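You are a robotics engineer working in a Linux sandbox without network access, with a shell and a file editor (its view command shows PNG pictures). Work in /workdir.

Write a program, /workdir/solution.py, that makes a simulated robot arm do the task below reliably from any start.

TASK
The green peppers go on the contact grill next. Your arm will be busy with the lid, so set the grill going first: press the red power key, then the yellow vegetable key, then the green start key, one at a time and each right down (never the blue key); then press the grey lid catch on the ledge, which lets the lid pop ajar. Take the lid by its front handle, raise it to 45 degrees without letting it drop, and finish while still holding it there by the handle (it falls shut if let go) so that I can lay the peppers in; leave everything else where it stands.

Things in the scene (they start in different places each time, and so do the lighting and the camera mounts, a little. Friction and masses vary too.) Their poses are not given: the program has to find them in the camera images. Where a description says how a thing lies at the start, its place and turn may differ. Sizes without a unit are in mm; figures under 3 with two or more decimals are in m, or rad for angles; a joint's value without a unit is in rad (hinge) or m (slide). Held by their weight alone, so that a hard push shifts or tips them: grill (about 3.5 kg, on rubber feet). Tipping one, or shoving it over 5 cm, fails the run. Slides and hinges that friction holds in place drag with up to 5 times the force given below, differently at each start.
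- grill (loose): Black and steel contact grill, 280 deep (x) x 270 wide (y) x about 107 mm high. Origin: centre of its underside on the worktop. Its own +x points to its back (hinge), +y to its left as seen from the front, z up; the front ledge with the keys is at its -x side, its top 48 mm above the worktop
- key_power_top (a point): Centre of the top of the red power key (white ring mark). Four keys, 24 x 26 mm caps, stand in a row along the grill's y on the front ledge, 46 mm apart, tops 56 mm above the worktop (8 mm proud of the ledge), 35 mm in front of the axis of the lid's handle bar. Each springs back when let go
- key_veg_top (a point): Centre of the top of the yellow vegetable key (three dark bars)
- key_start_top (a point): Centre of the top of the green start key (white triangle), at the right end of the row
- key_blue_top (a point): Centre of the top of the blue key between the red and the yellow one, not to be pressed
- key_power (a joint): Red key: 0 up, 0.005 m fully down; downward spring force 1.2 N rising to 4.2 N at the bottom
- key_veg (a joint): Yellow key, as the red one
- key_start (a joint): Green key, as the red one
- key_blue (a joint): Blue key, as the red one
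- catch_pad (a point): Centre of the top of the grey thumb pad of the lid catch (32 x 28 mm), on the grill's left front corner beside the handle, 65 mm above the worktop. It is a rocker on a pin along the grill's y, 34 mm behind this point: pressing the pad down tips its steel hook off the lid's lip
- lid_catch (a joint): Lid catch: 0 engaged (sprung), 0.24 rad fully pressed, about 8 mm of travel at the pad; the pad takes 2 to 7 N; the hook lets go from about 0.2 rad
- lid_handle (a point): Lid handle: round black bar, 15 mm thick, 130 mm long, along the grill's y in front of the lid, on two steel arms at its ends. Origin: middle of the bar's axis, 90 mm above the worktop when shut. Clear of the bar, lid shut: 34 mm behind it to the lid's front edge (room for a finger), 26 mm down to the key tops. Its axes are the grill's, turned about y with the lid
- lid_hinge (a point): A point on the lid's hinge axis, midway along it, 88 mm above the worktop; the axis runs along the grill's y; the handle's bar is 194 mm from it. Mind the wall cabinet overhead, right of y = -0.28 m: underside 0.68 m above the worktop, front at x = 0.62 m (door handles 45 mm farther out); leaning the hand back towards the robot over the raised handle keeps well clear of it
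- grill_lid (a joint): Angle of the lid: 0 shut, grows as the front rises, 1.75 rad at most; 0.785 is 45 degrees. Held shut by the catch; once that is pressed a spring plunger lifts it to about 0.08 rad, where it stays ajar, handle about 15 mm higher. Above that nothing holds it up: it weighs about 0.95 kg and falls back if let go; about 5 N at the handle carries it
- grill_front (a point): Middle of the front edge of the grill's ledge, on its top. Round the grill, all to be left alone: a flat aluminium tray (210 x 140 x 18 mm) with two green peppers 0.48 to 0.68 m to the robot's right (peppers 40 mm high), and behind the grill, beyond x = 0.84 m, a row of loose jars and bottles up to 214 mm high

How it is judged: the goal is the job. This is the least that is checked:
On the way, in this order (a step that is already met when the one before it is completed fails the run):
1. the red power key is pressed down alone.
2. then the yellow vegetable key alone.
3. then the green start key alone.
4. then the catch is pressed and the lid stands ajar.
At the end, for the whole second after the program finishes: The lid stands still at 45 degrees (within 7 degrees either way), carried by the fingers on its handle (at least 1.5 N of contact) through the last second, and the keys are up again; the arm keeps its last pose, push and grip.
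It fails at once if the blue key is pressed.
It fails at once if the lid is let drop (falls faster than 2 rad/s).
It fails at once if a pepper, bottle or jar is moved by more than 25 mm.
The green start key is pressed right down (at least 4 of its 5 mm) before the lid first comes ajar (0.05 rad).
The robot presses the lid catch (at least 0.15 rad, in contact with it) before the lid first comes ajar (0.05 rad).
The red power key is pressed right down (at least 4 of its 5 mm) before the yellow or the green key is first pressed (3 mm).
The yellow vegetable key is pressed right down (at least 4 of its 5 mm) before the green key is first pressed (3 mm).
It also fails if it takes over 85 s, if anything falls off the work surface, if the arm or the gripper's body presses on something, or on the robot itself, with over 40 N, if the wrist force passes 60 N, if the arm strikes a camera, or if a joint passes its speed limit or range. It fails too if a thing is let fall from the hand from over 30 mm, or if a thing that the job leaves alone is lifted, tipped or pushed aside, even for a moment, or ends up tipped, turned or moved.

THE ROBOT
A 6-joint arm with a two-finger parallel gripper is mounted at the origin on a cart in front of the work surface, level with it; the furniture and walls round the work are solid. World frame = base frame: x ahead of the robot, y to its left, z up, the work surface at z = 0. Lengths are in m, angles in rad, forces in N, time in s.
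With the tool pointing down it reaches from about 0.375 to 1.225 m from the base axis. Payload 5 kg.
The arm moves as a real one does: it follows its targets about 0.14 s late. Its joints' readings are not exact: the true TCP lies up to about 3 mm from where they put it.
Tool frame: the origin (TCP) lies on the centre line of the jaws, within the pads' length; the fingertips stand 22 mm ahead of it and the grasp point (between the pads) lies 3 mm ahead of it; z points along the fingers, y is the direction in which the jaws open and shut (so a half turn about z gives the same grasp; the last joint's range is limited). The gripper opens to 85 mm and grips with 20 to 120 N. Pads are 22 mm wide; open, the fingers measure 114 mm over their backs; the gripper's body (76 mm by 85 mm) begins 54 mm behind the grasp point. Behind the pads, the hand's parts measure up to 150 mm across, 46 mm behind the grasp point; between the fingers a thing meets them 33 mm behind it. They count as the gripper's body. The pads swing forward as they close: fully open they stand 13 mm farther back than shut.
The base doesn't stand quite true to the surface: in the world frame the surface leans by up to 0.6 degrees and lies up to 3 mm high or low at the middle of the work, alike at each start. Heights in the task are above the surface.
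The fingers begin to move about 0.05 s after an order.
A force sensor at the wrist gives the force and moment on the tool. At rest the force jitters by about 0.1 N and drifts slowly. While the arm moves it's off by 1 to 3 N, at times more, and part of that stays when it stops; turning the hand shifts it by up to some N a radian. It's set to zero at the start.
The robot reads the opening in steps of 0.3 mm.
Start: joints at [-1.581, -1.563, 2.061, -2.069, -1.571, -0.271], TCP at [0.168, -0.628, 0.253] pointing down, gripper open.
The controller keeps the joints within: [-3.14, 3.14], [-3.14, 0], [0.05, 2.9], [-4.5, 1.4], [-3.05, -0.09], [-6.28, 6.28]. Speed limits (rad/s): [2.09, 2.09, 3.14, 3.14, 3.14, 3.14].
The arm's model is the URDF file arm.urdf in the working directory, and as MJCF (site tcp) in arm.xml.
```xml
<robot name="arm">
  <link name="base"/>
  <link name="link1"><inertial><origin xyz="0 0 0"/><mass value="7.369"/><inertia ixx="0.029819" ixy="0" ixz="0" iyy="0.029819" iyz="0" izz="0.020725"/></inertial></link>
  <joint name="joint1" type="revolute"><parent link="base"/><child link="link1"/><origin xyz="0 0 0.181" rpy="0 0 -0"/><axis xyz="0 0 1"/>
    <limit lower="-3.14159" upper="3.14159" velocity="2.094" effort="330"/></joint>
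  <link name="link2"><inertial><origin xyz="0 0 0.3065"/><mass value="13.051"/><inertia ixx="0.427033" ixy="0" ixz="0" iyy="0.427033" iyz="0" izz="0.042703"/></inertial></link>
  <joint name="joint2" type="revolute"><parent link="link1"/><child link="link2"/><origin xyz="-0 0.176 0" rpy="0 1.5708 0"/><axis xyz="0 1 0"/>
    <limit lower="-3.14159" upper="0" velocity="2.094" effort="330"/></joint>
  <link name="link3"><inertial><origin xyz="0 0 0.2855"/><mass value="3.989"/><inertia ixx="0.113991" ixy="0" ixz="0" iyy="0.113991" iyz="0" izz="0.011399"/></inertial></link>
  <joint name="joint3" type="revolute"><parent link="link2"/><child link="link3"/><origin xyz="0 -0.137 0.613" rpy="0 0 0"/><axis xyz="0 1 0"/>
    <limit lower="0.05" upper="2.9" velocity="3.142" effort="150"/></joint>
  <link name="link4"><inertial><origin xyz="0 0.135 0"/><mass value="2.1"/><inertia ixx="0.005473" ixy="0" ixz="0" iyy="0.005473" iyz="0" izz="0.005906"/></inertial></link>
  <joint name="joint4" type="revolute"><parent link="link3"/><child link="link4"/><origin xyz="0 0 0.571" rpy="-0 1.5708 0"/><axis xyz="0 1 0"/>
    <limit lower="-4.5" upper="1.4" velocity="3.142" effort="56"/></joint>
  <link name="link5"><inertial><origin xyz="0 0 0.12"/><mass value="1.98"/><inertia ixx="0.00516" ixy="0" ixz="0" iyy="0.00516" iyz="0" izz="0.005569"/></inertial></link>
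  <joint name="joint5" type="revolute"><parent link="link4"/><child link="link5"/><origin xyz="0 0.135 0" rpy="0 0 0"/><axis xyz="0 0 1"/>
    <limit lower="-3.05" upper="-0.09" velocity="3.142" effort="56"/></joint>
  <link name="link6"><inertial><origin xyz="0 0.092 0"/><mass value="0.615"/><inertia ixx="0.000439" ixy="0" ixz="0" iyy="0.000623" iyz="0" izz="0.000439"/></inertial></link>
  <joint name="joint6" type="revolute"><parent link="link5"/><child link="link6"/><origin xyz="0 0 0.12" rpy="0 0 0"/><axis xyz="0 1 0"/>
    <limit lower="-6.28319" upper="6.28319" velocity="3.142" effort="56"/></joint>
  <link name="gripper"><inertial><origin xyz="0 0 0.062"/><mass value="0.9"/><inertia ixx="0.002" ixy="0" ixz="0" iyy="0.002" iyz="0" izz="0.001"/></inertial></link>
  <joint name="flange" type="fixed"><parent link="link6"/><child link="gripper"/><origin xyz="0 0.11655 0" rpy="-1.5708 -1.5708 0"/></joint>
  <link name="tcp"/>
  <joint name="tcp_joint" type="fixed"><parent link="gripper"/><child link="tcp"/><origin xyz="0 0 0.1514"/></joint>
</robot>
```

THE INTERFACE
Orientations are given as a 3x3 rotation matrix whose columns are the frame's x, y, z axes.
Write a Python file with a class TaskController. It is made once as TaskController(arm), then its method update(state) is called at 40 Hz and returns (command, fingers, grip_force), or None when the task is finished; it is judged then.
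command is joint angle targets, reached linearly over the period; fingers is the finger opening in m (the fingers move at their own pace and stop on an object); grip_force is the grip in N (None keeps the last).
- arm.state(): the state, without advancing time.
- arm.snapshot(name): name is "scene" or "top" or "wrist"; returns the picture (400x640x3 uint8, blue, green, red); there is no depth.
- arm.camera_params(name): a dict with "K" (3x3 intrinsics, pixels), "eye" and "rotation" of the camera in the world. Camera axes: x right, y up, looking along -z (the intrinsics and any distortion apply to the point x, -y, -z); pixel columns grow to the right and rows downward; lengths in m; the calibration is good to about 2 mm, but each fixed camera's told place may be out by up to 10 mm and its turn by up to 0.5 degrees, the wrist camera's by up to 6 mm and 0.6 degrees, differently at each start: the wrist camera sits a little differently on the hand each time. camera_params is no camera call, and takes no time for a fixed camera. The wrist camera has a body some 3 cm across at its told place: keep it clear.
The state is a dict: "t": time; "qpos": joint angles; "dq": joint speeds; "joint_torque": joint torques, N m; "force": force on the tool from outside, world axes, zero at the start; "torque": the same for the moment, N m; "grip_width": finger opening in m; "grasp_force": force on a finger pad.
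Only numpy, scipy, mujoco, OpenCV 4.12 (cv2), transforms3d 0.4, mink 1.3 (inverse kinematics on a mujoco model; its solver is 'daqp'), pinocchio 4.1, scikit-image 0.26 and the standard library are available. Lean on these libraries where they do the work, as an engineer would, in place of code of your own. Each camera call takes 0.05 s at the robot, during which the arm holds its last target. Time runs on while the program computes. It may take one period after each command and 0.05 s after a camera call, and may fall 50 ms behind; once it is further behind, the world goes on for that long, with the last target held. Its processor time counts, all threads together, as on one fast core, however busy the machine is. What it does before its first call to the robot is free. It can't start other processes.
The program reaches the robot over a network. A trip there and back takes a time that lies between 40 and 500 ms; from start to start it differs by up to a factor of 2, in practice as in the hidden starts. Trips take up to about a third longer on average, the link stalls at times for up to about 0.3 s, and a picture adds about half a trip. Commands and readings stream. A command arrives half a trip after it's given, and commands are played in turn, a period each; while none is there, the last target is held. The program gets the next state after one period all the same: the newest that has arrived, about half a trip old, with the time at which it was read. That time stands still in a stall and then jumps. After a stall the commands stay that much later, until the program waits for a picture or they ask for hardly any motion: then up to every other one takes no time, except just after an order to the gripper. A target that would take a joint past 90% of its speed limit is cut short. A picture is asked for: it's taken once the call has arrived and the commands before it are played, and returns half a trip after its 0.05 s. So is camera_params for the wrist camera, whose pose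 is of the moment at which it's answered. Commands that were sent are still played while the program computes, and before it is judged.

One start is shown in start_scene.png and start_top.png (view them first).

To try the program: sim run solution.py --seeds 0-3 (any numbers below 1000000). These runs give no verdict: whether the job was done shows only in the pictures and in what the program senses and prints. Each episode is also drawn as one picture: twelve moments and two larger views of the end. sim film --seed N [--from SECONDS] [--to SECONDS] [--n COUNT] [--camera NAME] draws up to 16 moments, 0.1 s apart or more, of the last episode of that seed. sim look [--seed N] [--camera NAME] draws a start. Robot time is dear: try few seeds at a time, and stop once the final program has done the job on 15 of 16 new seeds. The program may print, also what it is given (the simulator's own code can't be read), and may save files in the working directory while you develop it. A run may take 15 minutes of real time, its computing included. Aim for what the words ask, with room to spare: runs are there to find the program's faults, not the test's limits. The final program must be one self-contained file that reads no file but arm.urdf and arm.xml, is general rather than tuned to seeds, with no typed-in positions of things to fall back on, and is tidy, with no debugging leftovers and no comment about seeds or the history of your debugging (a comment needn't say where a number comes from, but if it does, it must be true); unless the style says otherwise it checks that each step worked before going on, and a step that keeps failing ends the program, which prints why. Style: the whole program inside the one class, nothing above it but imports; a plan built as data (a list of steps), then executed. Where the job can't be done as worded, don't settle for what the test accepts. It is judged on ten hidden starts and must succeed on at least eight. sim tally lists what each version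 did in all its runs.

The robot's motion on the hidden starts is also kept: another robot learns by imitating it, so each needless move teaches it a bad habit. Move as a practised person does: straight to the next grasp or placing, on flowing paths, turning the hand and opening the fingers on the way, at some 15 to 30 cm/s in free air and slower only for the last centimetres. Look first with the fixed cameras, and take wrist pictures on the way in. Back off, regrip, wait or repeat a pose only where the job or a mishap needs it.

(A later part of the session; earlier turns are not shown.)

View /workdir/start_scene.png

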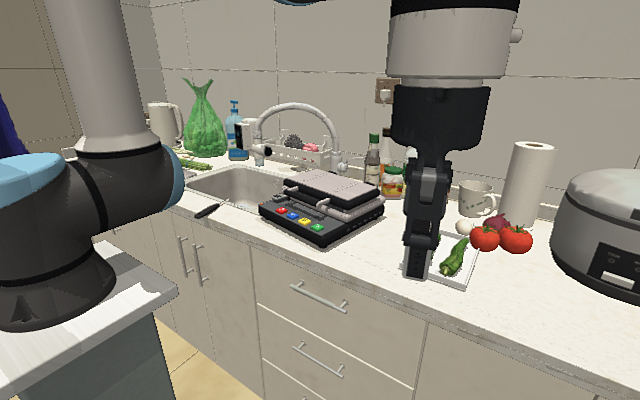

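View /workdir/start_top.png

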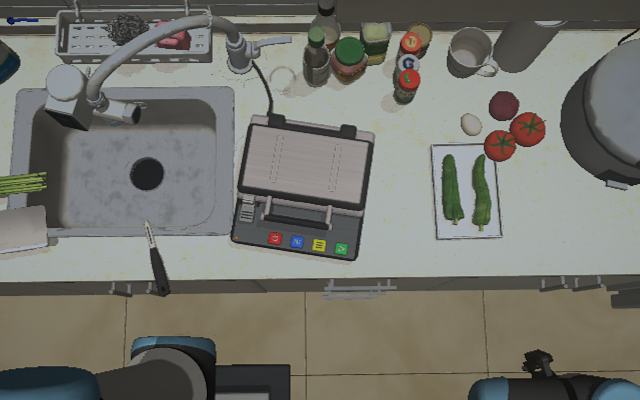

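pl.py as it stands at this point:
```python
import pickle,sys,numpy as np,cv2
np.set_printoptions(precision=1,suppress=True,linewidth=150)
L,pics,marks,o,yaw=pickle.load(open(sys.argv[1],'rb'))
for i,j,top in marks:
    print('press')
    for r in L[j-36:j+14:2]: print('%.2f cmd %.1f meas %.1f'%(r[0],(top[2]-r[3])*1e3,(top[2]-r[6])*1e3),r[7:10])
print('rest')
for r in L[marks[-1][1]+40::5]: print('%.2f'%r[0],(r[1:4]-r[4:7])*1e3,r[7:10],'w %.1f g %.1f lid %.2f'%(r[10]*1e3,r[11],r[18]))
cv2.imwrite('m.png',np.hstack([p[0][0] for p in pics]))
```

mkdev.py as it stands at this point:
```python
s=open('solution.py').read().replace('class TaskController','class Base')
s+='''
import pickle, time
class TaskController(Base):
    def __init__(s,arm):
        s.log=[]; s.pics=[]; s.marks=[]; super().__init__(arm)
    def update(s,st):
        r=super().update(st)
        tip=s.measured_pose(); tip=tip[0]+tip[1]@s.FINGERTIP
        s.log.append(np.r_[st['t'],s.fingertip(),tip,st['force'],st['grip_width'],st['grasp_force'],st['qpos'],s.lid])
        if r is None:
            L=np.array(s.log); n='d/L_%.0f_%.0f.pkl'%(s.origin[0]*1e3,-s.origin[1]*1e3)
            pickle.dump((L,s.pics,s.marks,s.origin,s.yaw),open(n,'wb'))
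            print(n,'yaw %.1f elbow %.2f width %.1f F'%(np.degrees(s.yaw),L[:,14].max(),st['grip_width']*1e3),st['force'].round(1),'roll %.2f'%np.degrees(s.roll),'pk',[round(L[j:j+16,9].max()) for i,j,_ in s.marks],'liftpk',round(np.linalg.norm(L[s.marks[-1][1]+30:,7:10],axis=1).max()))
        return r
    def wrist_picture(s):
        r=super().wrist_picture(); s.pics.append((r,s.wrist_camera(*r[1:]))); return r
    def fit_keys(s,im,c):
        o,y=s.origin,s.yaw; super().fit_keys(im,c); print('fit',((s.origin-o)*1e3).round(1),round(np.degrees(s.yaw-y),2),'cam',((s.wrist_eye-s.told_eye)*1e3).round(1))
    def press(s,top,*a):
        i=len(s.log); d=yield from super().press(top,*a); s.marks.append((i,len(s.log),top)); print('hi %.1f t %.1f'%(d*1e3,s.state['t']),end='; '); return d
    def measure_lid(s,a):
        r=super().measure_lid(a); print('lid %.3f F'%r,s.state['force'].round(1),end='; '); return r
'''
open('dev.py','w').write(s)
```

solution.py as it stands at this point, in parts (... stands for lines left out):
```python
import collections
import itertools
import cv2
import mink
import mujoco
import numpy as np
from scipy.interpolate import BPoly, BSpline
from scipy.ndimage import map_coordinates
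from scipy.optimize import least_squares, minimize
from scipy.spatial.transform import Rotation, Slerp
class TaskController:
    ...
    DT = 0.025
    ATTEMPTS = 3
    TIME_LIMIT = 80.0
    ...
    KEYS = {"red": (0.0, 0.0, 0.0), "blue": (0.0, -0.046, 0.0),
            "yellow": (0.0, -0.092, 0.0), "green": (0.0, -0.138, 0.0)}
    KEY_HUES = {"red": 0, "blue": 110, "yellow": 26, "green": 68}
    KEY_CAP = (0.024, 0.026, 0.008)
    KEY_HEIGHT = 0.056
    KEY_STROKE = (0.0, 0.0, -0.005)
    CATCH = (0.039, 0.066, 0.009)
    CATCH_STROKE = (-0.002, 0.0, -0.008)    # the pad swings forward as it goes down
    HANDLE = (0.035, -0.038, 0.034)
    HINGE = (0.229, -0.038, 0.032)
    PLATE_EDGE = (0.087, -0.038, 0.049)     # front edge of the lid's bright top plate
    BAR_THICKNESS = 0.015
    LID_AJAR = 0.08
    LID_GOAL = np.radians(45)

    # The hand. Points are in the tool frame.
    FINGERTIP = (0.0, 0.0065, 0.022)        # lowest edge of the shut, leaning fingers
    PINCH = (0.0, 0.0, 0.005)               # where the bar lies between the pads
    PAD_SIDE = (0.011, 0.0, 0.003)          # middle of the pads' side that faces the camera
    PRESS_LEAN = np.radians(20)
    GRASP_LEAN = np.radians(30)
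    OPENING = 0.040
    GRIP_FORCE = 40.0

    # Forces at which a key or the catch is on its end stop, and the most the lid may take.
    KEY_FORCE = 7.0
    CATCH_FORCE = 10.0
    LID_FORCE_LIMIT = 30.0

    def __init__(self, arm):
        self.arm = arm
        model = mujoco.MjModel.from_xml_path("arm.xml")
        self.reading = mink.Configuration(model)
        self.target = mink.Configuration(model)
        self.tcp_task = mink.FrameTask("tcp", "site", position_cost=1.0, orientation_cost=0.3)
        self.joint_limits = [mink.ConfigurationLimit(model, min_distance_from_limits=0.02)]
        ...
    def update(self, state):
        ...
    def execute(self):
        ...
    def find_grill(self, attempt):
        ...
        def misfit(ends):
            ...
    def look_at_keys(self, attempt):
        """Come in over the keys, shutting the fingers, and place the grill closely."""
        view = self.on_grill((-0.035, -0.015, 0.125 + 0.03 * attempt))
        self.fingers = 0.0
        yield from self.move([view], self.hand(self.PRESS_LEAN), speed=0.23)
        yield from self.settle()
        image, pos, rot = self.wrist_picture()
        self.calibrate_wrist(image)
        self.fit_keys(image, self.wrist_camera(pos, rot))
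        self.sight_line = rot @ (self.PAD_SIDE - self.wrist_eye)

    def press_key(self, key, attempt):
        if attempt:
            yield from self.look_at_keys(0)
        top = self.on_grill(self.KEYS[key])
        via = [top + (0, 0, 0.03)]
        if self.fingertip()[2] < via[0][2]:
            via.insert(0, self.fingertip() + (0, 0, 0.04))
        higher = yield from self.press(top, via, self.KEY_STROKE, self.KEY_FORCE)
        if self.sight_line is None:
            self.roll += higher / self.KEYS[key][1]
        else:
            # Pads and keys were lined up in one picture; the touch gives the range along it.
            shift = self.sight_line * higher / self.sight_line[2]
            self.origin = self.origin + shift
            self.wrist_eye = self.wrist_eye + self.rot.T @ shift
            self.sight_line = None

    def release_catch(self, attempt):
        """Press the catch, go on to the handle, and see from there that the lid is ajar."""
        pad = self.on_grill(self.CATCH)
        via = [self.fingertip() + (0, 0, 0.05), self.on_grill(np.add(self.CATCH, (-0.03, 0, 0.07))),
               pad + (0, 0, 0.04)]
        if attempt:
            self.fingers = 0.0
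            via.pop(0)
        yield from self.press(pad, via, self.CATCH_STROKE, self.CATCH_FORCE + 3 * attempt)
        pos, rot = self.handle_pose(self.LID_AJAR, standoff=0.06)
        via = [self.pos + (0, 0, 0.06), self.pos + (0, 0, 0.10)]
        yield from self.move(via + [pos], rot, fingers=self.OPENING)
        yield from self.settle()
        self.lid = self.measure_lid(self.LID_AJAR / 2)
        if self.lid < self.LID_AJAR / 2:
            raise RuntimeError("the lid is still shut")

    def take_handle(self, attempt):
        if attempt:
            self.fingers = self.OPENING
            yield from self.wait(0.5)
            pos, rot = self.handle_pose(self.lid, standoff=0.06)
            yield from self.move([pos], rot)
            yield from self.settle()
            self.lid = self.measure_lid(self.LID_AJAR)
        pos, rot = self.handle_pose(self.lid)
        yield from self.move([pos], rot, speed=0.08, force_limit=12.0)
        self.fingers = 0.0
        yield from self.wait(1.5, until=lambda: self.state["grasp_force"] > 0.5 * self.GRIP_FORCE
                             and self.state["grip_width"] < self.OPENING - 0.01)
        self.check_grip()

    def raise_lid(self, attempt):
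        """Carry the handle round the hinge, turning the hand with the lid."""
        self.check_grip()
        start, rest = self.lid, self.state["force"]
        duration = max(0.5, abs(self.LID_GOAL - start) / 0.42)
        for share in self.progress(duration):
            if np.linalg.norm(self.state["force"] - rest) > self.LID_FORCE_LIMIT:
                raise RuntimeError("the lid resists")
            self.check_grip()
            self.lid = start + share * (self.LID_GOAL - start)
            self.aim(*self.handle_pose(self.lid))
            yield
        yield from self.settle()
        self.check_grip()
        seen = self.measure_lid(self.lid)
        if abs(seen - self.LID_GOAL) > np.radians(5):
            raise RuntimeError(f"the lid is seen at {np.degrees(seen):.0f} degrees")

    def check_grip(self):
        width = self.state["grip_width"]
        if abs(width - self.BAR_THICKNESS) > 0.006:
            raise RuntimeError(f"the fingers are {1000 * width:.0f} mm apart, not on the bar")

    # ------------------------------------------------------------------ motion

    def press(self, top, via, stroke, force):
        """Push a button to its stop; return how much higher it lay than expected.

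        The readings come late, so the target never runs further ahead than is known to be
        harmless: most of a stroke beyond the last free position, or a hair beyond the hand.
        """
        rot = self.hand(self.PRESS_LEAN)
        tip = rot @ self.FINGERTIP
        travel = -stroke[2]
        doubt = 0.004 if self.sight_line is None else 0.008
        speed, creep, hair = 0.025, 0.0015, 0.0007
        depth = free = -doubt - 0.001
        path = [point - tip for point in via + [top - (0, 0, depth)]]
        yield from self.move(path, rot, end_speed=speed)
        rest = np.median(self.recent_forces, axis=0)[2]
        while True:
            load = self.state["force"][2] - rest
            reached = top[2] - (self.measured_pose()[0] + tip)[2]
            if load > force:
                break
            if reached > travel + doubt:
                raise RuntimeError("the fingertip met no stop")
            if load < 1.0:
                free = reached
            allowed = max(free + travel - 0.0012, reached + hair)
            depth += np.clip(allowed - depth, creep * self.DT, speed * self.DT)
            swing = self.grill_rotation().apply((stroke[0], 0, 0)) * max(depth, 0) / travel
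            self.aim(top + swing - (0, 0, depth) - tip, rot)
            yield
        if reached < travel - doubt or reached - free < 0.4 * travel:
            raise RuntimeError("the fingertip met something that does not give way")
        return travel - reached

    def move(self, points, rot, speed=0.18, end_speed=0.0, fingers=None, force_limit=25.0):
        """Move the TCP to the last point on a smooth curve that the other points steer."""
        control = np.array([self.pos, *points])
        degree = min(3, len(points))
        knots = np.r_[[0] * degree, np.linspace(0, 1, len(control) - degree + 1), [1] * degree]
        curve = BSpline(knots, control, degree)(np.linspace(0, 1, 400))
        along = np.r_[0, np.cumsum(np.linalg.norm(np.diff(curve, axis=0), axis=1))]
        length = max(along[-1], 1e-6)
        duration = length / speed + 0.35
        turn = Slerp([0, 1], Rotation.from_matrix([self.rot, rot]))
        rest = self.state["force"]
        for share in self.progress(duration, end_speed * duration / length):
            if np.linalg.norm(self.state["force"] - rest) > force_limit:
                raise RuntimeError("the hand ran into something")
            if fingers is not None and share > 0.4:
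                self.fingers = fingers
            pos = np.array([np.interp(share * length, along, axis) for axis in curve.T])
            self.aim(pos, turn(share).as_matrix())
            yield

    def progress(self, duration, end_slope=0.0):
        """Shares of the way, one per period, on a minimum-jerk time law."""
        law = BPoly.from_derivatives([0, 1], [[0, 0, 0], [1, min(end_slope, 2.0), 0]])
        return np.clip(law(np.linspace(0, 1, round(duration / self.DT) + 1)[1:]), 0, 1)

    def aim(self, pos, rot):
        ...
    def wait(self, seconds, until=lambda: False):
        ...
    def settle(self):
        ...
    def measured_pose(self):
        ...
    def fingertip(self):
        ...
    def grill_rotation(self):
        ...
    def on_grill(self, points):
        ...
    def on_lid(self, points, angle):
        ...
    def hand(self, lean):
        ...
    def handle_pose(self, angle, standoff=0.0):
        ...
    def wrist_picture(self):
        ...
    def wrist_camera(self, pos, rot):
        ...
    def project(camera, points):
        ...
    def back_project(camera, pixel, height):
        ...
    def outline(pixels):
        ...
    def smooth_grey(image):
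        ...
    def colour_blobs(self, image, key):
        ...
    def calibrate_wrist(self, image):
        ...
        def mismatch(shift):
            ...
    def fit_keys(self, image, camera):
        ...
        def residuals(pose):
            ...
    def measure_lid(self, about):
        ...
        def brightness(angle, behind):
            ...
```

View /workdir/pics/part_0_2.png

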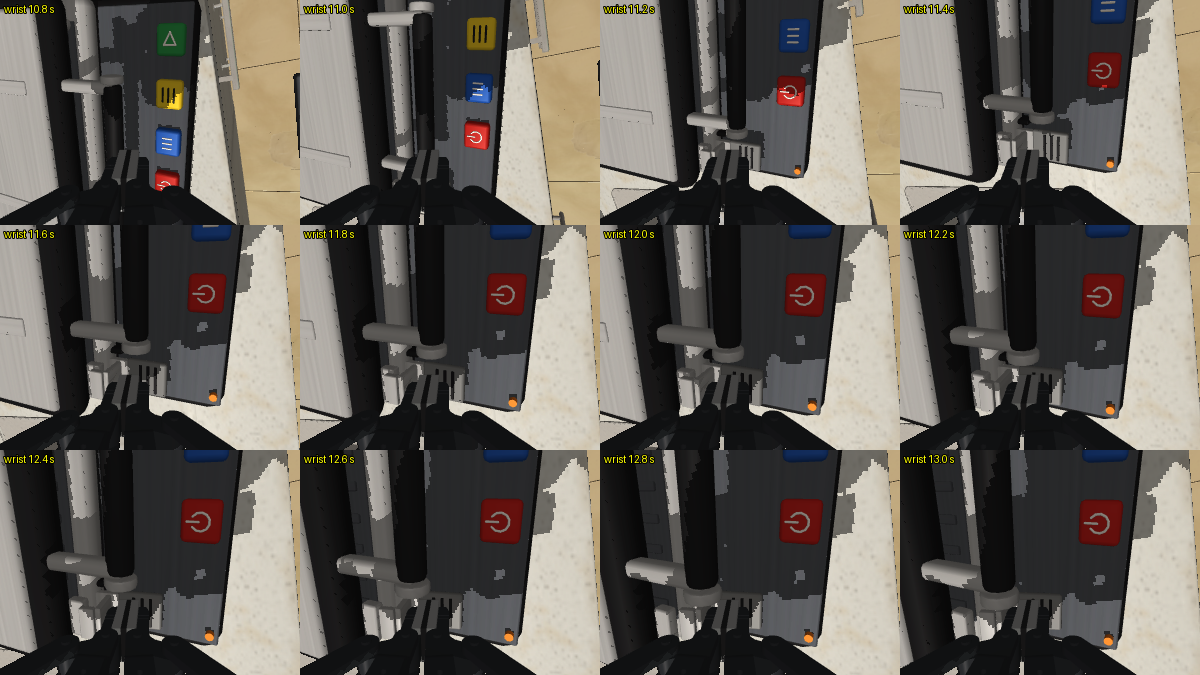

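```bash
cd /workdir; python3 - <<'E'
s=open('solution.py').read()
def rep(a,b):
    global s
    assert s.count(a)==1,a
    s=s.replace(a,b)
rep("0.025, 0.0015, 0.0007","0.025, 0.002, 0.001")
rep("""        rest = np.median(self.recent_forces, axis=0)[2]
""","""        rest = np.median(self.recent_forces, axis=0)[2]
        touched = False     # stays set: the load drops for a moment when the hook lets go
""")
rep("""            if load < 1.0:
                free = reached
            allowed = max(free + travel - 0.0012, reached + hair)
""","""            touched = touched or load > 2.2
            if load < 1.0 and not touched:
                free = min(reached, doubt - 0.003)
            allowed = max(free + travel - 0.0008, reached + hair)
""")
rep("""        if attempt:
            yield from self.look_at_keys(0)
""","""        if attempt:
            yield from self.back_off((0, 0, 0.04))
            yield from self.look_at_keys(0)
""")
rep("""        pad = self.on_grill(self.CATCH)
        via = [self.fingertip() + (0, 0, 0.05), self.on_grill(np.add(self.CATCH, (-0.03, 0, 0.07))),
               pad + (0, 0, 0.04)]
        if attempt:
            self.fingers = 0.0
            via.pop(0)
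""","""        pad = self.on_grill(self.CATCH)
        via = [self.on_grill(np.add(self.CATCH, (-0.03, 0, 0.07))), pad + (0, 0, 0.04)]
        if attempt:
            yield from self.back_off((0, 0, 0.04))
            self.fingers = 0.0
        else:
            via.insert(0, self.fingertip() + (0, 0, 0.05))
""")
rep("""            yield from self.wait(0.5)
            pos, rot = self.handle_pose(self.lid, standoff=0.06)
            yield from self.move([pos], rot)
""","""            yield from self.wait(0.5)
            yield from self.back_off(self.handle_pose(self.lid, standoff=0.06)[0] - self.pos)
""")
a=s.index('        """Carry the handle round'); b=s.index("        yield from self.settle()\n        self.check_grip()")
s=s[:a]+'''        """Carry the handle round the hinge, turning with the lid and yielding across the arc."""
        self.check_grip()
        start = self.lid
        give = self.pos - self.handle_pose(start)[0]
        for share in self.progress(max(0.5, abs(self.LID_GOAL - start) / 0.42)):
            force = self.state["force"]
            if np.linalg.norm(force) > self.LID_FORCE_LIMIT:
                raise RuntimeError("the lid resists")
            self.check_grip()
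            self.lid = start + share * (self.LID_GOAL - start)
            tangent = self.grill_rotation().apply((np.sin(self.lid), 0, np.cos(self.lid)))
            give += self.LID_YIELD * (force - tangent * (tangent @ force)) * self.DT
            pos, rot = self.handle_pose(self.lid)
            self.aim(pos + give, rot)
            yield
'''+s[b:]
rep("    LID_FORCE_LIMIT = 30.0\n","    LID_FORCE_LIMIT = 30.0\n    LID_YIELD = 0.00015                     # m/s for each N across the handle's arc\n")
rep("""        rest = self.state["force"]
        for share in self.progress(duration, end_speed * duration / length):
            if np.linalg.norm(self.state["force"] - rest) > force_limit:""","""        for share in self.progress(duration, end_speed * duration / length):
            if np.linalg.norm(self.state["force"]) > force_limit:""")
rep("force_limit=25.0","force_limit=30.0")
rep("    def progress(self","""    def back_off(self, shift):
        yield from self.move([self.pos + shift], self.rot, force_limit=np.inf)
        yield from self.settle()

    def progress(self""")
open('solution.py','w').write(s)
E
python3 mkdev.py; sim run dev.py --seeds 1-4 | grep -v drawn
```

```text
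seed 1: ran (19.45 s)
  peaks (forces smoothed over 0.04 s; joint_speed as a share of its limit): {'wrist_N': 17.83, 'joint_speed': 0.25}
  printed:
    fit [  9.3 -12.4  -0.4] 0.01 cam [3.9 5.  0. ]
    hi -1.8 t 5.5; hi 0.9 t 7.5; hi -0.1 t 9.3; hi -1.0 t 12.8; lid 0.070 F [-0.5  0.2  0. ]; lid 0.777 F [ 2.2  0.4 -6.7]; Done: holding the lid at 45 degrees.
    d/L_451_250.pkl yaw 27.0 elbow 2.63 width 13.7 F [ 1.8  1.  -6.3] roll -0.55 pk [15, 14, 15, 17] liftpk 18
seed 2: ran (19.62 s)
  peaks (forces smoothed over 0.04 s; joint_speed as a share of its limit): {'wrist_N': 22.8, 'joint_speed': 0.34}
  printed:
    fit [-7.7 -1.5 -2.8] -0.38 cam [ 5.2 -0.2  0. ]
    hi 0.1 t 5.1; hi 0.9 t 7.0; hi 0.0 t 8.9; hi -0.7 t 12.9; lid 0.074 F [ 0.1  0.1 -0. ]; lid 0.771 F [  8.6  -4.2 -14.8]; Done: holding the lid at 45 degrees.
    d/L_439_219.pkl yaw -13.3 elbow 2.69 width 13.7 F [  8.9  -4.3 -15.3] roll -0.54 pk [16, 16, 16, 16] liftpk 24
seed 3: ran (19.8 s)
  peaks (forces smoothed over 0.04 s; joint_speed as a share of its limit): {'wrist_N': 17.4, 'joint_speed': 0.24}
  printed:
    fit [1.5 6.6 0.5] -0.3 cam [2.3 0.8 0. ]
    hi -2.8 t 5.4; hi 1.0 t 7.6; hi -0.1 t 9.4; hi -0.8 t 13.1; lid 0.072 F [-0.4  0.  -0.3]; lid 0.777 F [ 1.9 -0.6 -6.1]; Done: holding the lid at 45 degrees.
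    d/L_432_248.pkl yaw 17.4 elbow 2.66 width 13.7 F [ 1.5  0.1 -5.5] roll -0.57 pk [16, 15, 16, 16] liftpk 12
seed 4: ran (19.89 s)
  peaks (forces smoothed over 0.04 s; joint_speed as a share of its limit): {'wrist_N': 18.87, 'joint_speed': 0.29}
  printed:
    fit [12.6 -0.7 -5. ] 0.43 cam [-2.1  0.2  0. ]
    hi 2.8 t 5.4; hi 1.0 t 8.3; hi -0.1 t 10.1; hi -0.6 t 13.3; lid 0.070 F [ 0.1  0.1 -0.2]; lid 0.773 F [ 0.9 -2.7 -5.9]; Done: holding the lid at 45 degrees.
    d/L_421_259.pkl yaw -0.1 elbow 2.66 width 13.7 F [ 0.6 -2.1 -5.4] roll -0.58 pk [17, 16, 15, 15] liftpk 17
4 run
```

```bash
cd /workdir; for f in d/L_439_219.pkl d/L_421_259.pkl; do python3 pl.py $f | sed -n '/rest/,$p' | tail -27; done;  python3 pl.py d/L_439_219.pkl >/dev/null; ls -t pics | head -5
```

View /workdir/m.png

```text
14.82 [ 0.9 -0.2 -1.7] [-0.  -0.1  0. ] w 40.1 g 0.0 lid 0.07
14.95 [ 3.4 -0.9 -6.3] [-0.4 -0.2  0.3] w 40.1 g 0.0 lid 0.07
15.07 [  6.7  -1.7 -12.4] [-0.3 -0.2  0.6] w 40.1 g 0.0 lid 0.07
15.20 [  9.3  -2.3 -17.3] [0.3 1.  0.1] w 40.1 g 0.0 lid 0.07
15.32 [ 10.3  -2.5 -19. ] [-0.8  0.4  1.3] w 40.1 g 0.0 lid 0.07
15.45 [  9.2  -2.2 -17. ] [-0.2 -0.5  0.9] w 40.1 g 0.0 lid 0.07
15.57 [  6.5  -1.6 -12. ] [-0.5  0.   0.5] w 40.1 g 0.0 lid 0.07
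15.70 [ 3.2 -0.8 -5.8] [ 0.1 -0.   0.6] w 40.1 g 0.0 lid 0.07
15.82 [ 1.  -0.3 -1.6] [-0.1  0.2  0.2] w 40.1 g 0.0 lid 0.07
15.95 [ 0.2 -0.1 -0.3] [ 0.2 -0.2  0.2] w 31.7 g 0.0 lid 0.07
16.07 [-0.4  0.2 -0.5] [0.3 3.3 3.5] w 13.7 g 42.3 lid 0.07
16.20 [-0.2  0.2  0.4] [5.  0.7 2.6] w 13.7 g 39.7 lid 0.08
16.32 [-0.1  0.2  3.9] [ 6.1 -1.2 -0.7] w 13.7 g 39.4 lid 0.10
16.45 [0.3 0.2 9.9] [ 4.4 -1.4 -2.2] w 13.7 g 39.7 lid 0.14
16.57 [ 1.4 -0.1 17.2] [ 5.  -4.6 -6.8] w 13.7 g 39.4 lid 0.20
16.70 [ 3.4 -0.6 24.2] [-2.9 -2.4 -5.5] w 13.7 g 39.8 lid 0.28
16.79 [ 6.7 -1.3 33.1] [-9.  -1.  -4.3] w 13.7 g 40.2 lid 0.37
16.95 [10.  -2.1 34.2] [-14.6   4.4   1.6] w 13.7 g 40.9 lid 0.47
17.07 [16.1 -3.6 44.5] [-4.1 -4.4 -5.5] w 13.7 g 39.9 lid 0.56
17.20 [20.5 -4.6 46.2] [-15.8   2.7  -0.5] w 13.7 g 40.7 lid 0.65
17.32 [21.4 -4.8 40.5] [-19.7   8.6   5.9] w 13.7 g 41.3 lid 0.71
17.45 [18.8 -4.2 31.3] [-18.5   9.5   6.1] w 13.7 g 41.3 lid 0.76
17.57 [13.8 -3.  21.2] [-11.1   8.4   5.2] w 13.7 g 40.8 lid 0.78
17.70 [ 7.9 -1.8 11.9] [-3.3  3.5 -2.1] w 13.7 g 40.1 lid 0.79
17.82 [ 3.3 -0.8  5.3] [ 4.4  0.5 -8.5] w 13.7 g 39.6 lid 0.79
17.95 [ 0.9 -0.3  1.9] [  7.   -2.5 -12.9] w 13.7 g 39.5 lid 0.79
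18.07 [ 0.1 -0.2  0.9] [  8.5  -3.8 -14.4] w 13.7 g 39.4 lid 0.79
15.10 [ 0.3 -0.  -0.6] [ 0.2  0.1 -0.2] w 40.1 g 0.0 lid 0.07
15.23 [ 2.2 -0.1 -4. ] [ 0.2  0.  -0. ] w 40.1 g 0.0 lid 0.07
15.36 [ 5.3 -0.1 -9.6] [ 0.2 -0.2  0. ] w 40.1 g 0.0 lid 0.07
15.48 [  8.4  -0.1 -15.2] [-0.7  0.1  0.3] w 40.1 g 0.0 lid 0.07
15.61 [ 10.2  -0.1 -18.4] [-0.   0.6  0. ] w 40.1 g 0.0 lid 0.07
15.73 [ 10.1  -0.  -18.3] [ 0.1 -0.8 -0.4] w 40.1 g 0.0 lid 0.07
15.86 [  8.2  -0.  -14.8] [ 0.6 -0.7 -0.4] w 40.1 g 0.0 lid 0.07
15.98 [ 5.1 -0.1 -9.1] [-0.3 -0.4 -1. ] w 40.1 g 0.0 lid 0.07
16.11 [ 2.1 -0.1 -3.6] [ 0.3  0.1 -1. ] w 40.1 g 0.0 lid 0.07
16.23 [ 0.7 -0.1 -1.2] [-0.7  0.1 -0.3] w 40.1 g 0.0 lid 0.07
16.36 [ 0.2 -0.  -0.2] [-0.2  0.  -0.5] w 30.3 g 0.0 lid 0.07
16.48 [-0.1  0.  -0.1] [3.6 2.1 1. ] w 13.7 g 42.4 lid 0.07
16.60 [-0.1  0.1  0.7] [1.1 2.  3.3] w 13.7 g 40.1 lid 0.07
16.73 [-0.1  0.1  4.3] [1.4 0.9 1.3] w 13.7 g 40.0 lid 0.09
16.86 [ 0.2  0.2 10.9] [-0.3  2.3  4.4] w 13.7 g 40.3 lid 0.13
16.98 [ 1.4  0.1 19.3] [ 4.8 -3.2 -5.4] w 13.7 g 39.3 lid 0.20
17.11 [ 3.6  0.2 27.4] [ 0.9 -2.8 -6.3] w 13.7 g 39.5 lid 0.28
17.23 [ 6.9  0.2 33.8] [-5.4 -2.  -3.7] w 13.7 g 39.9 lid 0.37
17.36 [10.8  0.3 37.3] [-13.3   0.3  -0.2] w 13.7 g 40.4 lid 0.47
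17.48 [14.2  0.3 37.2] [-13.9   1.2   0.1] w 13.7 g 40.5 lid 0.56
17.61 [16.1  0.4 33.6] [-12.5   2.    1.8] w 13.7 g 40.4 lid 0.65
17.73 [15.7  0.3 27.2] [-5.2  1.2 -0.2] w 13.7 g 40.0 lid 0.71
17.86 [13.   0.2 19.6] [ 1.2 -0.8 -5.5] w 13.7 g 39.5 lid 0.76
17.98 [ 8.8  0.1 12.1] [  6.1  -2.7 -10.2] w 13.7 g 39.3 lid 0.78
18.11 [ 4.5 -0.   5.7] [  8.1  -3.7 -10.8] w 13.7 g 39.3 lid 0.79
18.23 [ 1.6 -0.1  1.9] [ 4.7 -3.4 -8.9] w 13.7 g 39.5 lid 0.79
18.36 [ 0.4 -0.1  0.7] [ 1.4 -2.6 -6.4] w 13.7 g 39.7 lid 0.79
film_16_4.png
film_16_3.png
film_16_2.png
film_16_1.png
part_0_2.png
```

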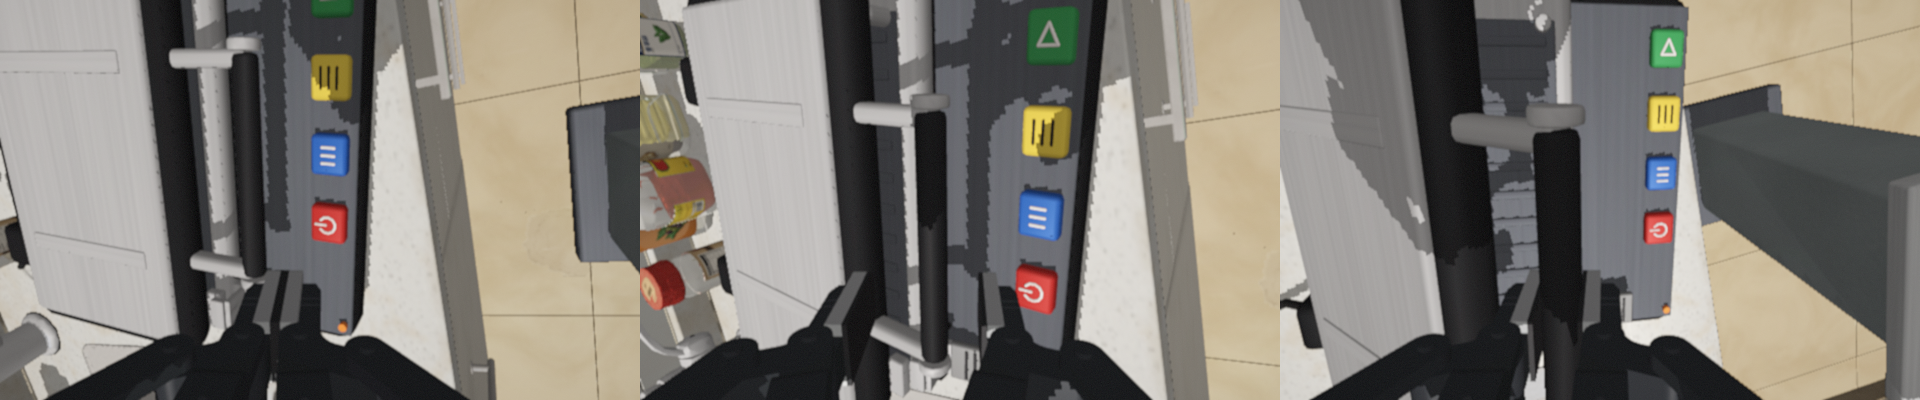

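```bash
cd /workdir; python3 - <<'E'
s=open('solution.py').read()
a="""        for share in self.progress(max(0.5, abs(self.LID_GOAL - start) / 0.42)):
"""
assert a in s
s=s.replace(a,"""        shares = self.progress(max(0.5, abs(self.LID_GOAL - start) / self.LID_SPEED))
        for share in np.pad(shares, (0, 12), "edge"):       # the hand arrives a little late
""").replace("    LID_AJAR =","    LID_SPEED = 0.27\n    LID_AJAR =")
open('solution.py','w').write(s)
d=open('mkdev.py').read()
d=d.replace("super().__init__(arm)\n","super().__init__(arm); s.first=arm.snapshot('scene'); s.firsttop=arm.snapshot('top')\n")
d=d.replace("            L=np.array(s.log);","""            for nm,im0 in (('scene',s.first),('top',s.firsttop)):
                im=s.arm.snapshot(nm); c=s.arm.camera_params(nm); out=[]
                for k in s.KEYS:
                    px=s.project(c,s.on_grill(s.KEYS[k])); f=lambda i:[b for b,a in s.colour_blobs(i,k) if np.linalg.norm(b-px)<14 and a>20]
                    a,b=f(im0),f(im)
                    if a and b: out.append(round(float(np.linalg.norm(a[0]-b[0])),1))
                print(nm,'shift px',out,end='; ')
            L=np.array(s.log);""").replace("[1]+30:","[1]+50:")
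open('mkdev.py','w').write(d)
E
python3 mkdev.py; sim run dev.py --seeds 10-15 | grep -v drawn
```

```text
seed 10: ran (24.18 s)
  peaks (forces smoothed over 0.04 s; joint_speed as a share of its limit): {'wrist_N': 21.16, 'joint_speed': 0.33}
  printed:
    fit [ 3.6 -1.2 -4.5] 0.18 cam [3.1 4.1 0. ]
    hi 1.7 t 7.2; hi 0.8 t 9.8; hi -0.1 t 12.3; hi -0.5 t 16.1; lid 0.072 F [ 0.2  0.1 -0.3]; lid 0.773 F [-1.4  0.  -2.8]; Done: holding the lid at 45 degrees.
    scene shift px [0.0, 0.2, 0.2, 0.1]; top shift px [1.2]; d/L_504_194.pkl yaw -21.1 elbow 2.62 width 13.7 F [-1.7 -0.2 -2.4] roll -0.47 pk [18, 17, 19, 14] liftpk 12
seed 11: ran (22.78 s)
  peaks (forces smoothed over 0.04 s; joint_speed as a share of its limit): {'wrist_N': 20.36, 'joint_speed': 0.32}
  printed:
    fit [14.   2.5 -5.1] -0.39 cam [ 4.8 -1.1  0. ]
    hi 2.0 t 6.0; hi 1.0 t 8.7; hi -0.1 t 10.9; hi -1.0 t 15.0; lid 0.074 F [-0.3 -0.1 -0.1]; lid 0.771 F [-3.1  0.3 -1.8]; Done: holding the lid at 45 degrees.
    scene shift px [0.3, 0.2, 0.2, 0.1]; top shift px [3.8]; d/L_446_175.pkl yaw -1.8 elbow 2.70 width 13.7 F [-4.6  0.8 -0.4] roll -0.58 pk [19, 17, 17, 16] liftpk 17
seed 12: ran (22.55 s)
  peaks (forces smoothed over 0.04 s; joint_speed as a share of its limit): {'wrist_N': 19.75, 'joint_speed': 0.34}
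  printed:
    fit [-1.5 -7.3  0.2] -0.1 cam [1.2 1.6 0. ]
    hi -4.0 t 6.8; hi 0.8 t 8.9; hi 0.2 t 10.8; hi -0.8 t 14.4; lid 0.072 F [-0.2  0.3  0.3]; lid 0.775 F [-1.1  0.5 -3.3]; Done: holding the lid at 45 degrees.
    scene shift px [0.1, 0.1, 0.3, 0.3]; top shift px [3.6]; d/L_463_103.pkl yaw -8.7 elbow 2.73 width 13.7 F [-1.2  0.7 -3.1] roll -0.57 pk [14, 18, 17, 16] liftpk 11
seed 13: ran (25.87 s)
  peaks (forces smoothed over 0.04 s; joint_speed as a share of its limit): {'wrist_N': 20.46, 'joint_speed': 0.33}
  printed:
    fit [-11.1  -6.   -1.2] 0.11 cam [ 2.7 -2.   0. ]
    hi -3.2 t 6.8; hi 1.1 t 9.1; hi -0.0 t 11.2; hi -1.0 t 17.3; lid 0.074 F [ 0.3  0.2 -0.2]; lid 0.771 F [-2.7 -0.4 -2. ]; Done: holding the lid at 45 degrees.
    scene shift px [0.1, 0.3, 0.1, 0.2]; top shift px [4.3]; d/L_471_105.pkl yaw -9.7 elbow 2.71 width 13.7 F [-1.8 -0.6 -2.7] roll -0.69 pk [18, 18, 18, 20] liftpk 19
seed 14: ran (21.92 s)
  peaks (forces smoothed over 0.04 s; joint_speed as a share of its limit): {'wrist_N': 18.32, 'joint_speed': 0.24}
  printed:
    fit [  3.7 -11.1  -0. ] -0.44 cam [ 4.4 -0.6  0. ]
    hi -2.2 t 5.8; hi 1.0 t 8.1; hi -0.1 t 10.0; hi -0.7 t 13.6; lid 0.072 F [-0.  -0.  -0.1]; lid 0.775 F [-2.1 -0.2 -3.6]; Done: holding the lid at 45 degrees.
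    scene shift px [0.0, 0.1, 0.1, 0.0]; top shift px [3.2]; d/L_432_260.pkl yaw 8.0 elbow 2.65 width 13.7 F [-2.3  0.1 -3.3] roll -0.60 pk [17, 15, 15, 16] liftpk 13
seed 15: ran (23.14 s)
  peaks (forces smoothed over 0.04 s; joint_speed as a share of its limit): {'wrist_N': 22.25, 'joint_speed': 0.32}
  printed:
    fit [ 0.5 -5.7  1.3] -0.36 cam [2.  6.8 0. ]
    hi -4.1 t 5.7; hi 0.9 t 8.6; hi -0.1 t 11.2; hi -0.5 t 15.2; lid 0.070 F [ 0.  -0.1  0.4]; lid 0.773 F [-1.5 -0.5 -2.7]; Done: holding the lid at 45 degrees.
    scene shift px [0.2, 0.0, 0.0, 0.1]; top shift px [3.2]; d/L_429_203.pkl yaw -2.8 elbow 2.71 width 13.7 F [-1.5 -0.3 -2.9] roll -0.54 pk [16, 19, 20, 20] liftpk 15
6 run
```

```bash
cd /workdir; cp $(ls -t pics/film_*_13.png | head -1) m2.png; python3 - <<'E'
import pickle,numpy as np,glob
from scipy.spatial.transform import Rotation as R
np.set_printoptions(precision=1,suppress=True,linewidth=150)
L,pics,marks,o,yaw=pickle.load(open('d/L_471_105.pkl','rb')); G=R.from_euler('z',yaw).inv()
i,j,top=marks[3]
for r in L[i+60:j+10:5]: print('%.2f'%r[0],G.apply(r[1:4]-top)*1e3,G.apply(r[4:7]-top)*1e3,G.apply(r[7:10]))
for f in sorted(glob.glob('d/L_*')):
    L,pics,marks,o,yaw=pickle.load(open(f,'rb')); G=R.from_euler('z',yaw).inv(); P=G.apply(L[:,4:7]-o)*1e3
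    m=abs(P[:,1]+46)<24; m&=abs(P[:,0])<25
    k=np.arange(len(P)); b=(k>marks[2][1])&(k<marks[3][1])&(P[:,1]<50)&(P[:,1]>-125)
    d=np.hypot(np.maximum(35-P[b,0]-14,0),np.maximum(P[b,2]-34,0))-7.5
    a=(k>marks[3][1])&(k<marks[3][1]+60)&(P[:,1]<52)
    print(f,'over blue %.0f'%P[m,2].min(),'bar %.0f'%d.min(),'after catch z %.0f'%P[a,2].min(), 'press s',[round(L[j,0]-L[i,0],1) for i,j,_ in marks],'peak v %.2f'%np.percentile(np.linalg.norm(np.diff(L[:,1:4],axis=0),axis=1)*40,99))
E
```

View /workdir/m2.png

```text
12.72 [-1.5 -0.3 23. ] [-19.6 -34.   52.8] [-1.   2.2  0.9]
12.85 [-0.2 -0.  12.6] [-10.9 -12.9  45.2] [0.6 2.8 0.7]
12.97 [-0.  0.  7.] [-4.5 -3.7 32.2] [0.7 2.7 0.4]
13.10 [0.  0.  4.9] [-1.2 -0.7 18.6] [ 0.7 -0.9 -0. ]
13.22 [0.  0.  4.1] [-0.4 -0.1 10.4] [-0.1  0.4 -0.2]
13.35 [0.  0.  0.9] [-0.1 -0.   6.2] [-0.   0.4 -0.2]
13.47 [-0.5  0.  -2.2] [-0.   0.   4.8] [-0.2  0.1 -0. ]
13.51 [-0.8 -0.  -3. ] [ 0.  -0.   4.3] [-0.1 -0.1  0.3]
13.51 [-0.8  0.  -3.3] [ 0.  -0.   4.3] [-0.1 -0.1  0.3]
13.85 [-0.9 -0.  -3.5] [-0.3 -0.  -1.3] [-2.8  0.9  6.3]
13.97 [-0.9  0.  -3.8] [-0.5 -0.  -2.4] [-3.5  0.5  6.5]
14.09 [-1.  0. -4.] [-0.6 -0.  -2.9] [-3.8  0.5  6.5]
14.22 [-1.1  0.  -4.3] [-0.7 -0.  -3.2] [-3.5  0.5  6.5]
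14.34 [-1.1  0.  -4.5] [-0.8 -0.  -3.4] [-3.3  0.6  6.6]
14.47 [-1.2  0.  -4.8] [-0.8 -0.  -3.7] [-3.1  0.6  6.4]
14.60 [-1.3 -0.  -5. ] [-0.9 -0.  -3.9] [-2.7  0.6  5.8]
14.72 [-1.3 -0.  -5.3] [-0.9 -0.1 -4.2] [-2.9  0.6  6. ]
14.85 [-1.4 -0.  -5.5] [-1.  -0.1 -4.4] [-2.9  0.4  6.4]
14.97 [-1.4 -0.  -5.8] [-1.  -0.1 -4.6] [-2.8  0.4  6.5]
15.10 [-1.5 -0.  -6. ] [-1.1 -0.1 -4.9] [-3.   0.4  6.6]
15.22 [-1.6  0.  -6.3] [-1.1 -0.1 -5.1] [-2.7  0.8  6.8]
15.34 [-1.6 -0.  -6.5] [-1.2 -0.1 -5.4] [-2.6  0.7  6.7]
15.47 [-1.7  0.  -6.8] [-1.2 -0.1 -5.6] [-2.   0.7  6.1]
15.59 [-1.8  0.  -7. ] [-1.3 -0.1 -5.8] [-2.   0.5  5.9]
15.72 [-1.8  0.  -7.3] [-1.3 -0.1 -6.1] [-1.7  0.7  6.3]
15.85 [-1.9  0.  -7.5] [-1.4 -0.1 -6.3] [-1.1  0.6  5. ]
15.97 [-1.9  0.  -7.8] [-1.5 -0.1 -6.7] [-0.5  0.7  4.7]
16.10 [-2. -0. -8.] [-1.5 -0.1 -6.8] [-0.4  0.5  4.7]
16.23 [-2.1 -0.  -8.3] [-1.5 -0.1 -7.1] [-0.4  0.4  4.6]
16.35 [-2.1 -0.  -8.5] [-1.6 -0.1 -7.3] [-0.2  0.4  4.7]
16.47 [-2.2 -0.  -8.8] [-1.6 -0.1 -7.5] [0.1 0.5 5.1]
16.59 [-2.3 -0.  -9. ] [-1.6 -0.1 -7.8] [0.4 0.6 5.1]
16.72 [-2.3 -0.  -9.3] [-1.7 -0.1 -8. ] [0.7 0.8 5.2]
16.85 [-2.4 -0.  -9.5] [-1.7 -0.1 -8.2] [0.8 0.9 5.3]
16.98 [-2.4  0.  -9.8] [-1.7 -0.1 -8.4] [1.4 0.7 5.4]
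17.10 [ -2.5   0.  -10. ] [-1.8 -0.1 -8.7] [1.2 0.9 5.7]
17.23 [ -2.6   0.  -10.3] [-1.7 -0.1 -8.8] [0.  1.4 8.9]
17.35 [ -2.6   0.  -10.3] [-1.7 -0.1 -9. ] [-1.   1.8 11.7]
17.48 [-2.5 -0.  -7. ] [-1.7 -0.2 -9.1] [-2.8  2.1 14.8]
d/L_421_259.pkl over blue 19 bar 12 after catch z 68 press s [np.float64(2.9), np.float64(2.9), np.float64(1.8), np.float64(3.2)] peak v 0.36
d/L_429_203.pkl over blue 18 bar 12 after catch z 69 press s [np.float64(2.7), np.float64(2.9), np.float64(2.5), np.float64(4.0)] peak v 0.37
d/L_432_248.pkl over blue 18 bar 12 after catch z 67 press s [np.float64(2.8), np.float64(2.2), np.float64(1.8), np.float64(3.7)] peak v 0.36
d/L_432_260.pkl over blue 17 bar 12 after catch z 69 press s [np.float64(2.7), np.float64(2.2), np.float64(1.9), np.float64(3.6)] peak v 0.36
d/L_439_219.pkl over blue 18 bar 12 after catch z 66 press s [np.float64(2.3), np.float64(1.9), np.float64(1.9), np.float64(4.0)] peak v 0.37
d/L_446_175.pkl over blue 19 bar 12 after catch z 66 press s [np.float64(2.9), np.float64(2.7), np.float64(2.2), np.float64(4.0)] peak v 0.37
d/L_451_250.pkl over blue 18 bar 12 after catch z 67 press s [np.float64(2.8), np.float64(2.0), np.float64(1.8), np.float64(3.4)] peak v 0.37
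d/L_463_103.pkl over blue 17 bar 11 after catch z 66 press s [np.float64(3.0), np.float64(2.1), np.float64(1.9), np.float64(3.7)] peak v 0.38
d/L_471_105.pkl over blue 18 bar 12 after catch z 67 press s [np.float64(3.0), np.float64(2.3), np.float64(2.2), np.float64(6.1)] peak v 0.38
d/L_504_194.pkl over blue 19 bar 11 after catch z 69 press s [np.float64(3.6), np.float64(2.6), np.float64(2.5), np.float64(3.8)] peak v 0.37
```

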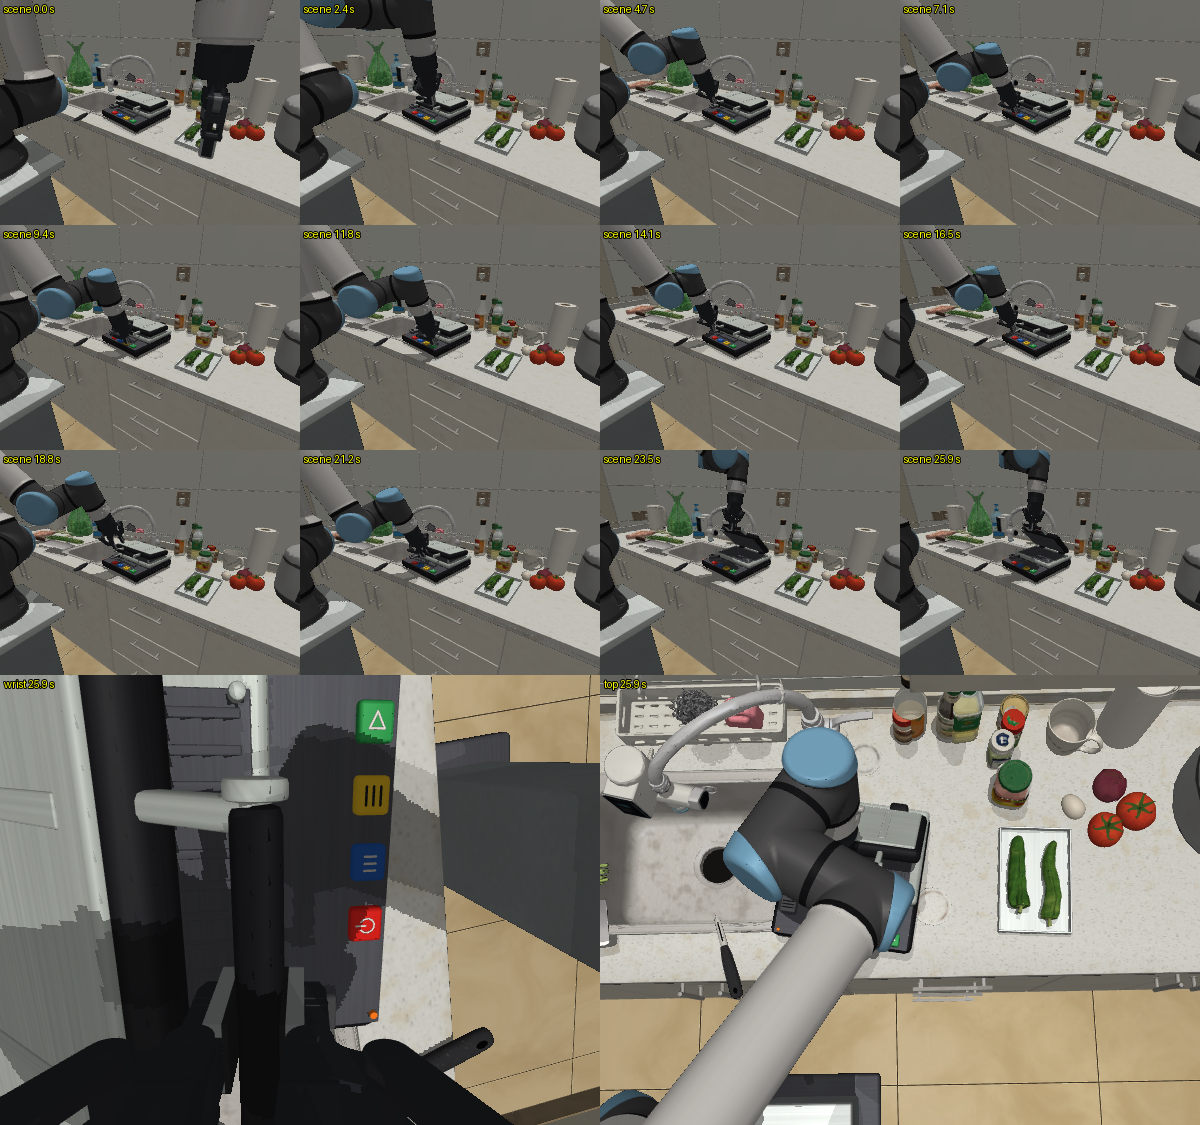

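```bash
cd /workdir; python3 - <<'E'
s=open('solution.py').read()
def rep(a,b):
    global s
    assert s.count(a)==1,a
    s=s.replace(a,b)
rep("""        doubt = 0.004 if self.sight_line is None else 0.008
        speed, creep, hair = 0.025, 0.002, 0.001
        depth = free = -doubt - 0.001
""","""        doubt = 0.001 if self.sight_line is None else 0.005     # about the button's height
        tolerance = doubt + 0.003
        speed, creep, hair = 0.025, 0.002, 0.001
        depth = free = -tolerance - 0.001
""")
rep("reached > travel + doubt","reached > travel + tolerance")
rep("reached < travel - doubt","reached < travel - tolerance")
rep("""            if load < 1.0 and not touched:
                free = min(reached, doubt - 0.003)
""","""            if not touched and load < 1.0:
                free = min(reached, doubt)
            elif reached > -doubt:
                free = max(free, -doubt)
""")
rep("""        yield from self.wait(1.5, until=lambda: self.state["grasp_force"] > 0.5 * self.GRIP_FORCE
                             and self.state["grip_width"] < self.OPENING - 0.01)
""","""        yield from self.wait(1.5, until=self.holds_bar)
""")
a=s.index("    def check_grip"); b=s.index("    # ------------------------------------------------------------------ motion")
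s=s[:a]+'''    def holds_bar(self):
        return (abs(self.state["grip_width"] - self.BAR_THICKNESS) < 0.005
                and self.state["grasp_force"] > 0.25 * self.GRIP_FORCE)

    def check_grip(self):
        if not self.holds_bar():
            raise RuntimeError(f"the fingers, {1000 * self.state['grip_width']:.0f} mm apart, "
                               "are not gripping the bar")

'''+s[b:]
open('solution.py','w').write(s)
E
python3 mkdev.py
python3 - <<'E'
s=open('/workdir/dev.py').read().replace('class TaskController(Base)','class Dev(Base)')
s+='''
class TaskController(Dev):
    def find_grill(s,attempt):
        if not attempt: raise RuntimeError('injected')
        yield from super().find_grill(attempt)
    def press_key(s,key,attempt):
        yield from super().press_key(key,attempt)
        if key=='red' and not attempt: raise RuntimeError('injected')
    def release_catch(s,attempt):
        s.CATCH_FORCE=2.5 if not attempt else 7
        s.skip=not attempt
        yield from super().release_catch(attempt)
    skip=False
    def press(s,top,via,stroke,force):
        if s.skip:
            s.skip=False; rot=s.hand(s.PRESS_LEAN); tip=rot@s.FINGERTIP
            yield from s.move([p-tip for p in via+[top+(0,0,.003)]],rot); return 0
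        return (yield from super().press(top,via,stroke,force))
    def take_handle(s,attempt):
        yield from super().take_handle(attempt)
        if not attempt: raise RuntimeError('injected')
'''
open('/workdir/inj.py','w').write(s)
E
sim run inj.py --seeds 16 | grep -v drawn
for s in $(seq 200 229); do sim look --seed $s --camera top; done | awk '{print $2}' > looks.txt
python3 - <<'E'
import pickle,glob,cv2,numpy as np
from solution import TaskController as T
o=pickle.load(open(sorted(glob.glob('d/q*'))[0],'rb'))
class A:
    def state(s): return dict(t=0,qpos=np.array([-1.581,-1.563,2.061,-2.069,-1.571,-.271]),grip_width=.08)
    def camera_params(s,n): return o['a'][1] if n=='wrist' else o[n][1]
    def snapshot(s,n): return im
c=T(A())
for f in open('looks.txt').read().split():
    im=cv2.imread(f)
    try: list(c.find_grill(0)); print(c.origin[:2].round(2),round(np.degrees(c.yaw)),end=' | ')
    except RuntimeError as e: print(f,e)
E
```

```text
seed 16: ran (33.75 s)
  peaks (forces smoothed over 0.04 s; joint_speed as a share of its limit): {'wrist_N': 17.47, 'joint_speed': 0.3}
  printed:
    Could not find the grill: injected.
    fit [4.7 3.1 1.2] 0.03 cam [6.1 2.3 0. ]
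    hi -3.5 t 5.4; Could not press the red power key: injected.
    fit [-2.5 -2.3  3.9] -0.09 cam [6.2 2.3 0. ]
    hi -3.8 t 11.0; hi 0.9 t 13.6; hi -0.1 t 15.5; lid 0.000 F [-0.3  0.3 -0.2]; Could not release the lid catch: the lid is still shut.
    hi -0.8 t 22.9; lid 0.072 F [-0.3  0.1 -0.2]; Could not take the handle: injected.
    lid 0.070 F [-0.1 -0.2 -0.1]; lid 0.771 F [-2.   0.1 -3.4]; Done: holding the lid at 45 degrees.
    scene shift px [0.3, 0.5, 0.2, 1.6]; top shift px []; d/L_427_258.pkl yaw -6.6 elbow 2.66 width 13.7 F [-1.6 -0.  -3.5] roll -0.55 pk [16, 16, 15, 16, 14] liftpk 25
1 run
[ 0.43 -0.18] -4 | [ 0.41 -0.33] 15 | [ 0.41 -0.2 ] 12 | [ 0.41 -0.29] 1 | [ 0.46 -0.1 ] -17 | [ 0.46 -0.23] -15 | [ 0.41 -0.29] 5 | [ 0.44 -0.16] -20 | [ 0.42 -0.26] -2 | [ 0.43 -0.2 ] 3 | [ 0.45 -0.21] 5 | [ 0.42 -0.29] 20 | [ 0.47 -0.28] 5 | [ 0.43 -0.2 ] -1 | [ 0.41 -0.25] 8 | [ 0.48 -0.3 ] 13 | [ 0.44 -0.26] -12 | [ 0.46 -0.15] -10 | [ 0.43 -0.33] 5 | [ 0.43 -0.28] 5 | [ 0.47 -0.32] 23 | [ 0.44 -0.21] 14 | [ 0.41 -0.24] -2 | [ 0.42 -0.2 ] -9 | [ 0.5  -0.19] -45 | [ 0.41 -0.29] -9 | [ 0.43 -0.3 ] 7 | [ 0.41 -0.19] 0 | [ 0.49 -0.23] 2 | [ 0.42 -0.28] -8 |
```

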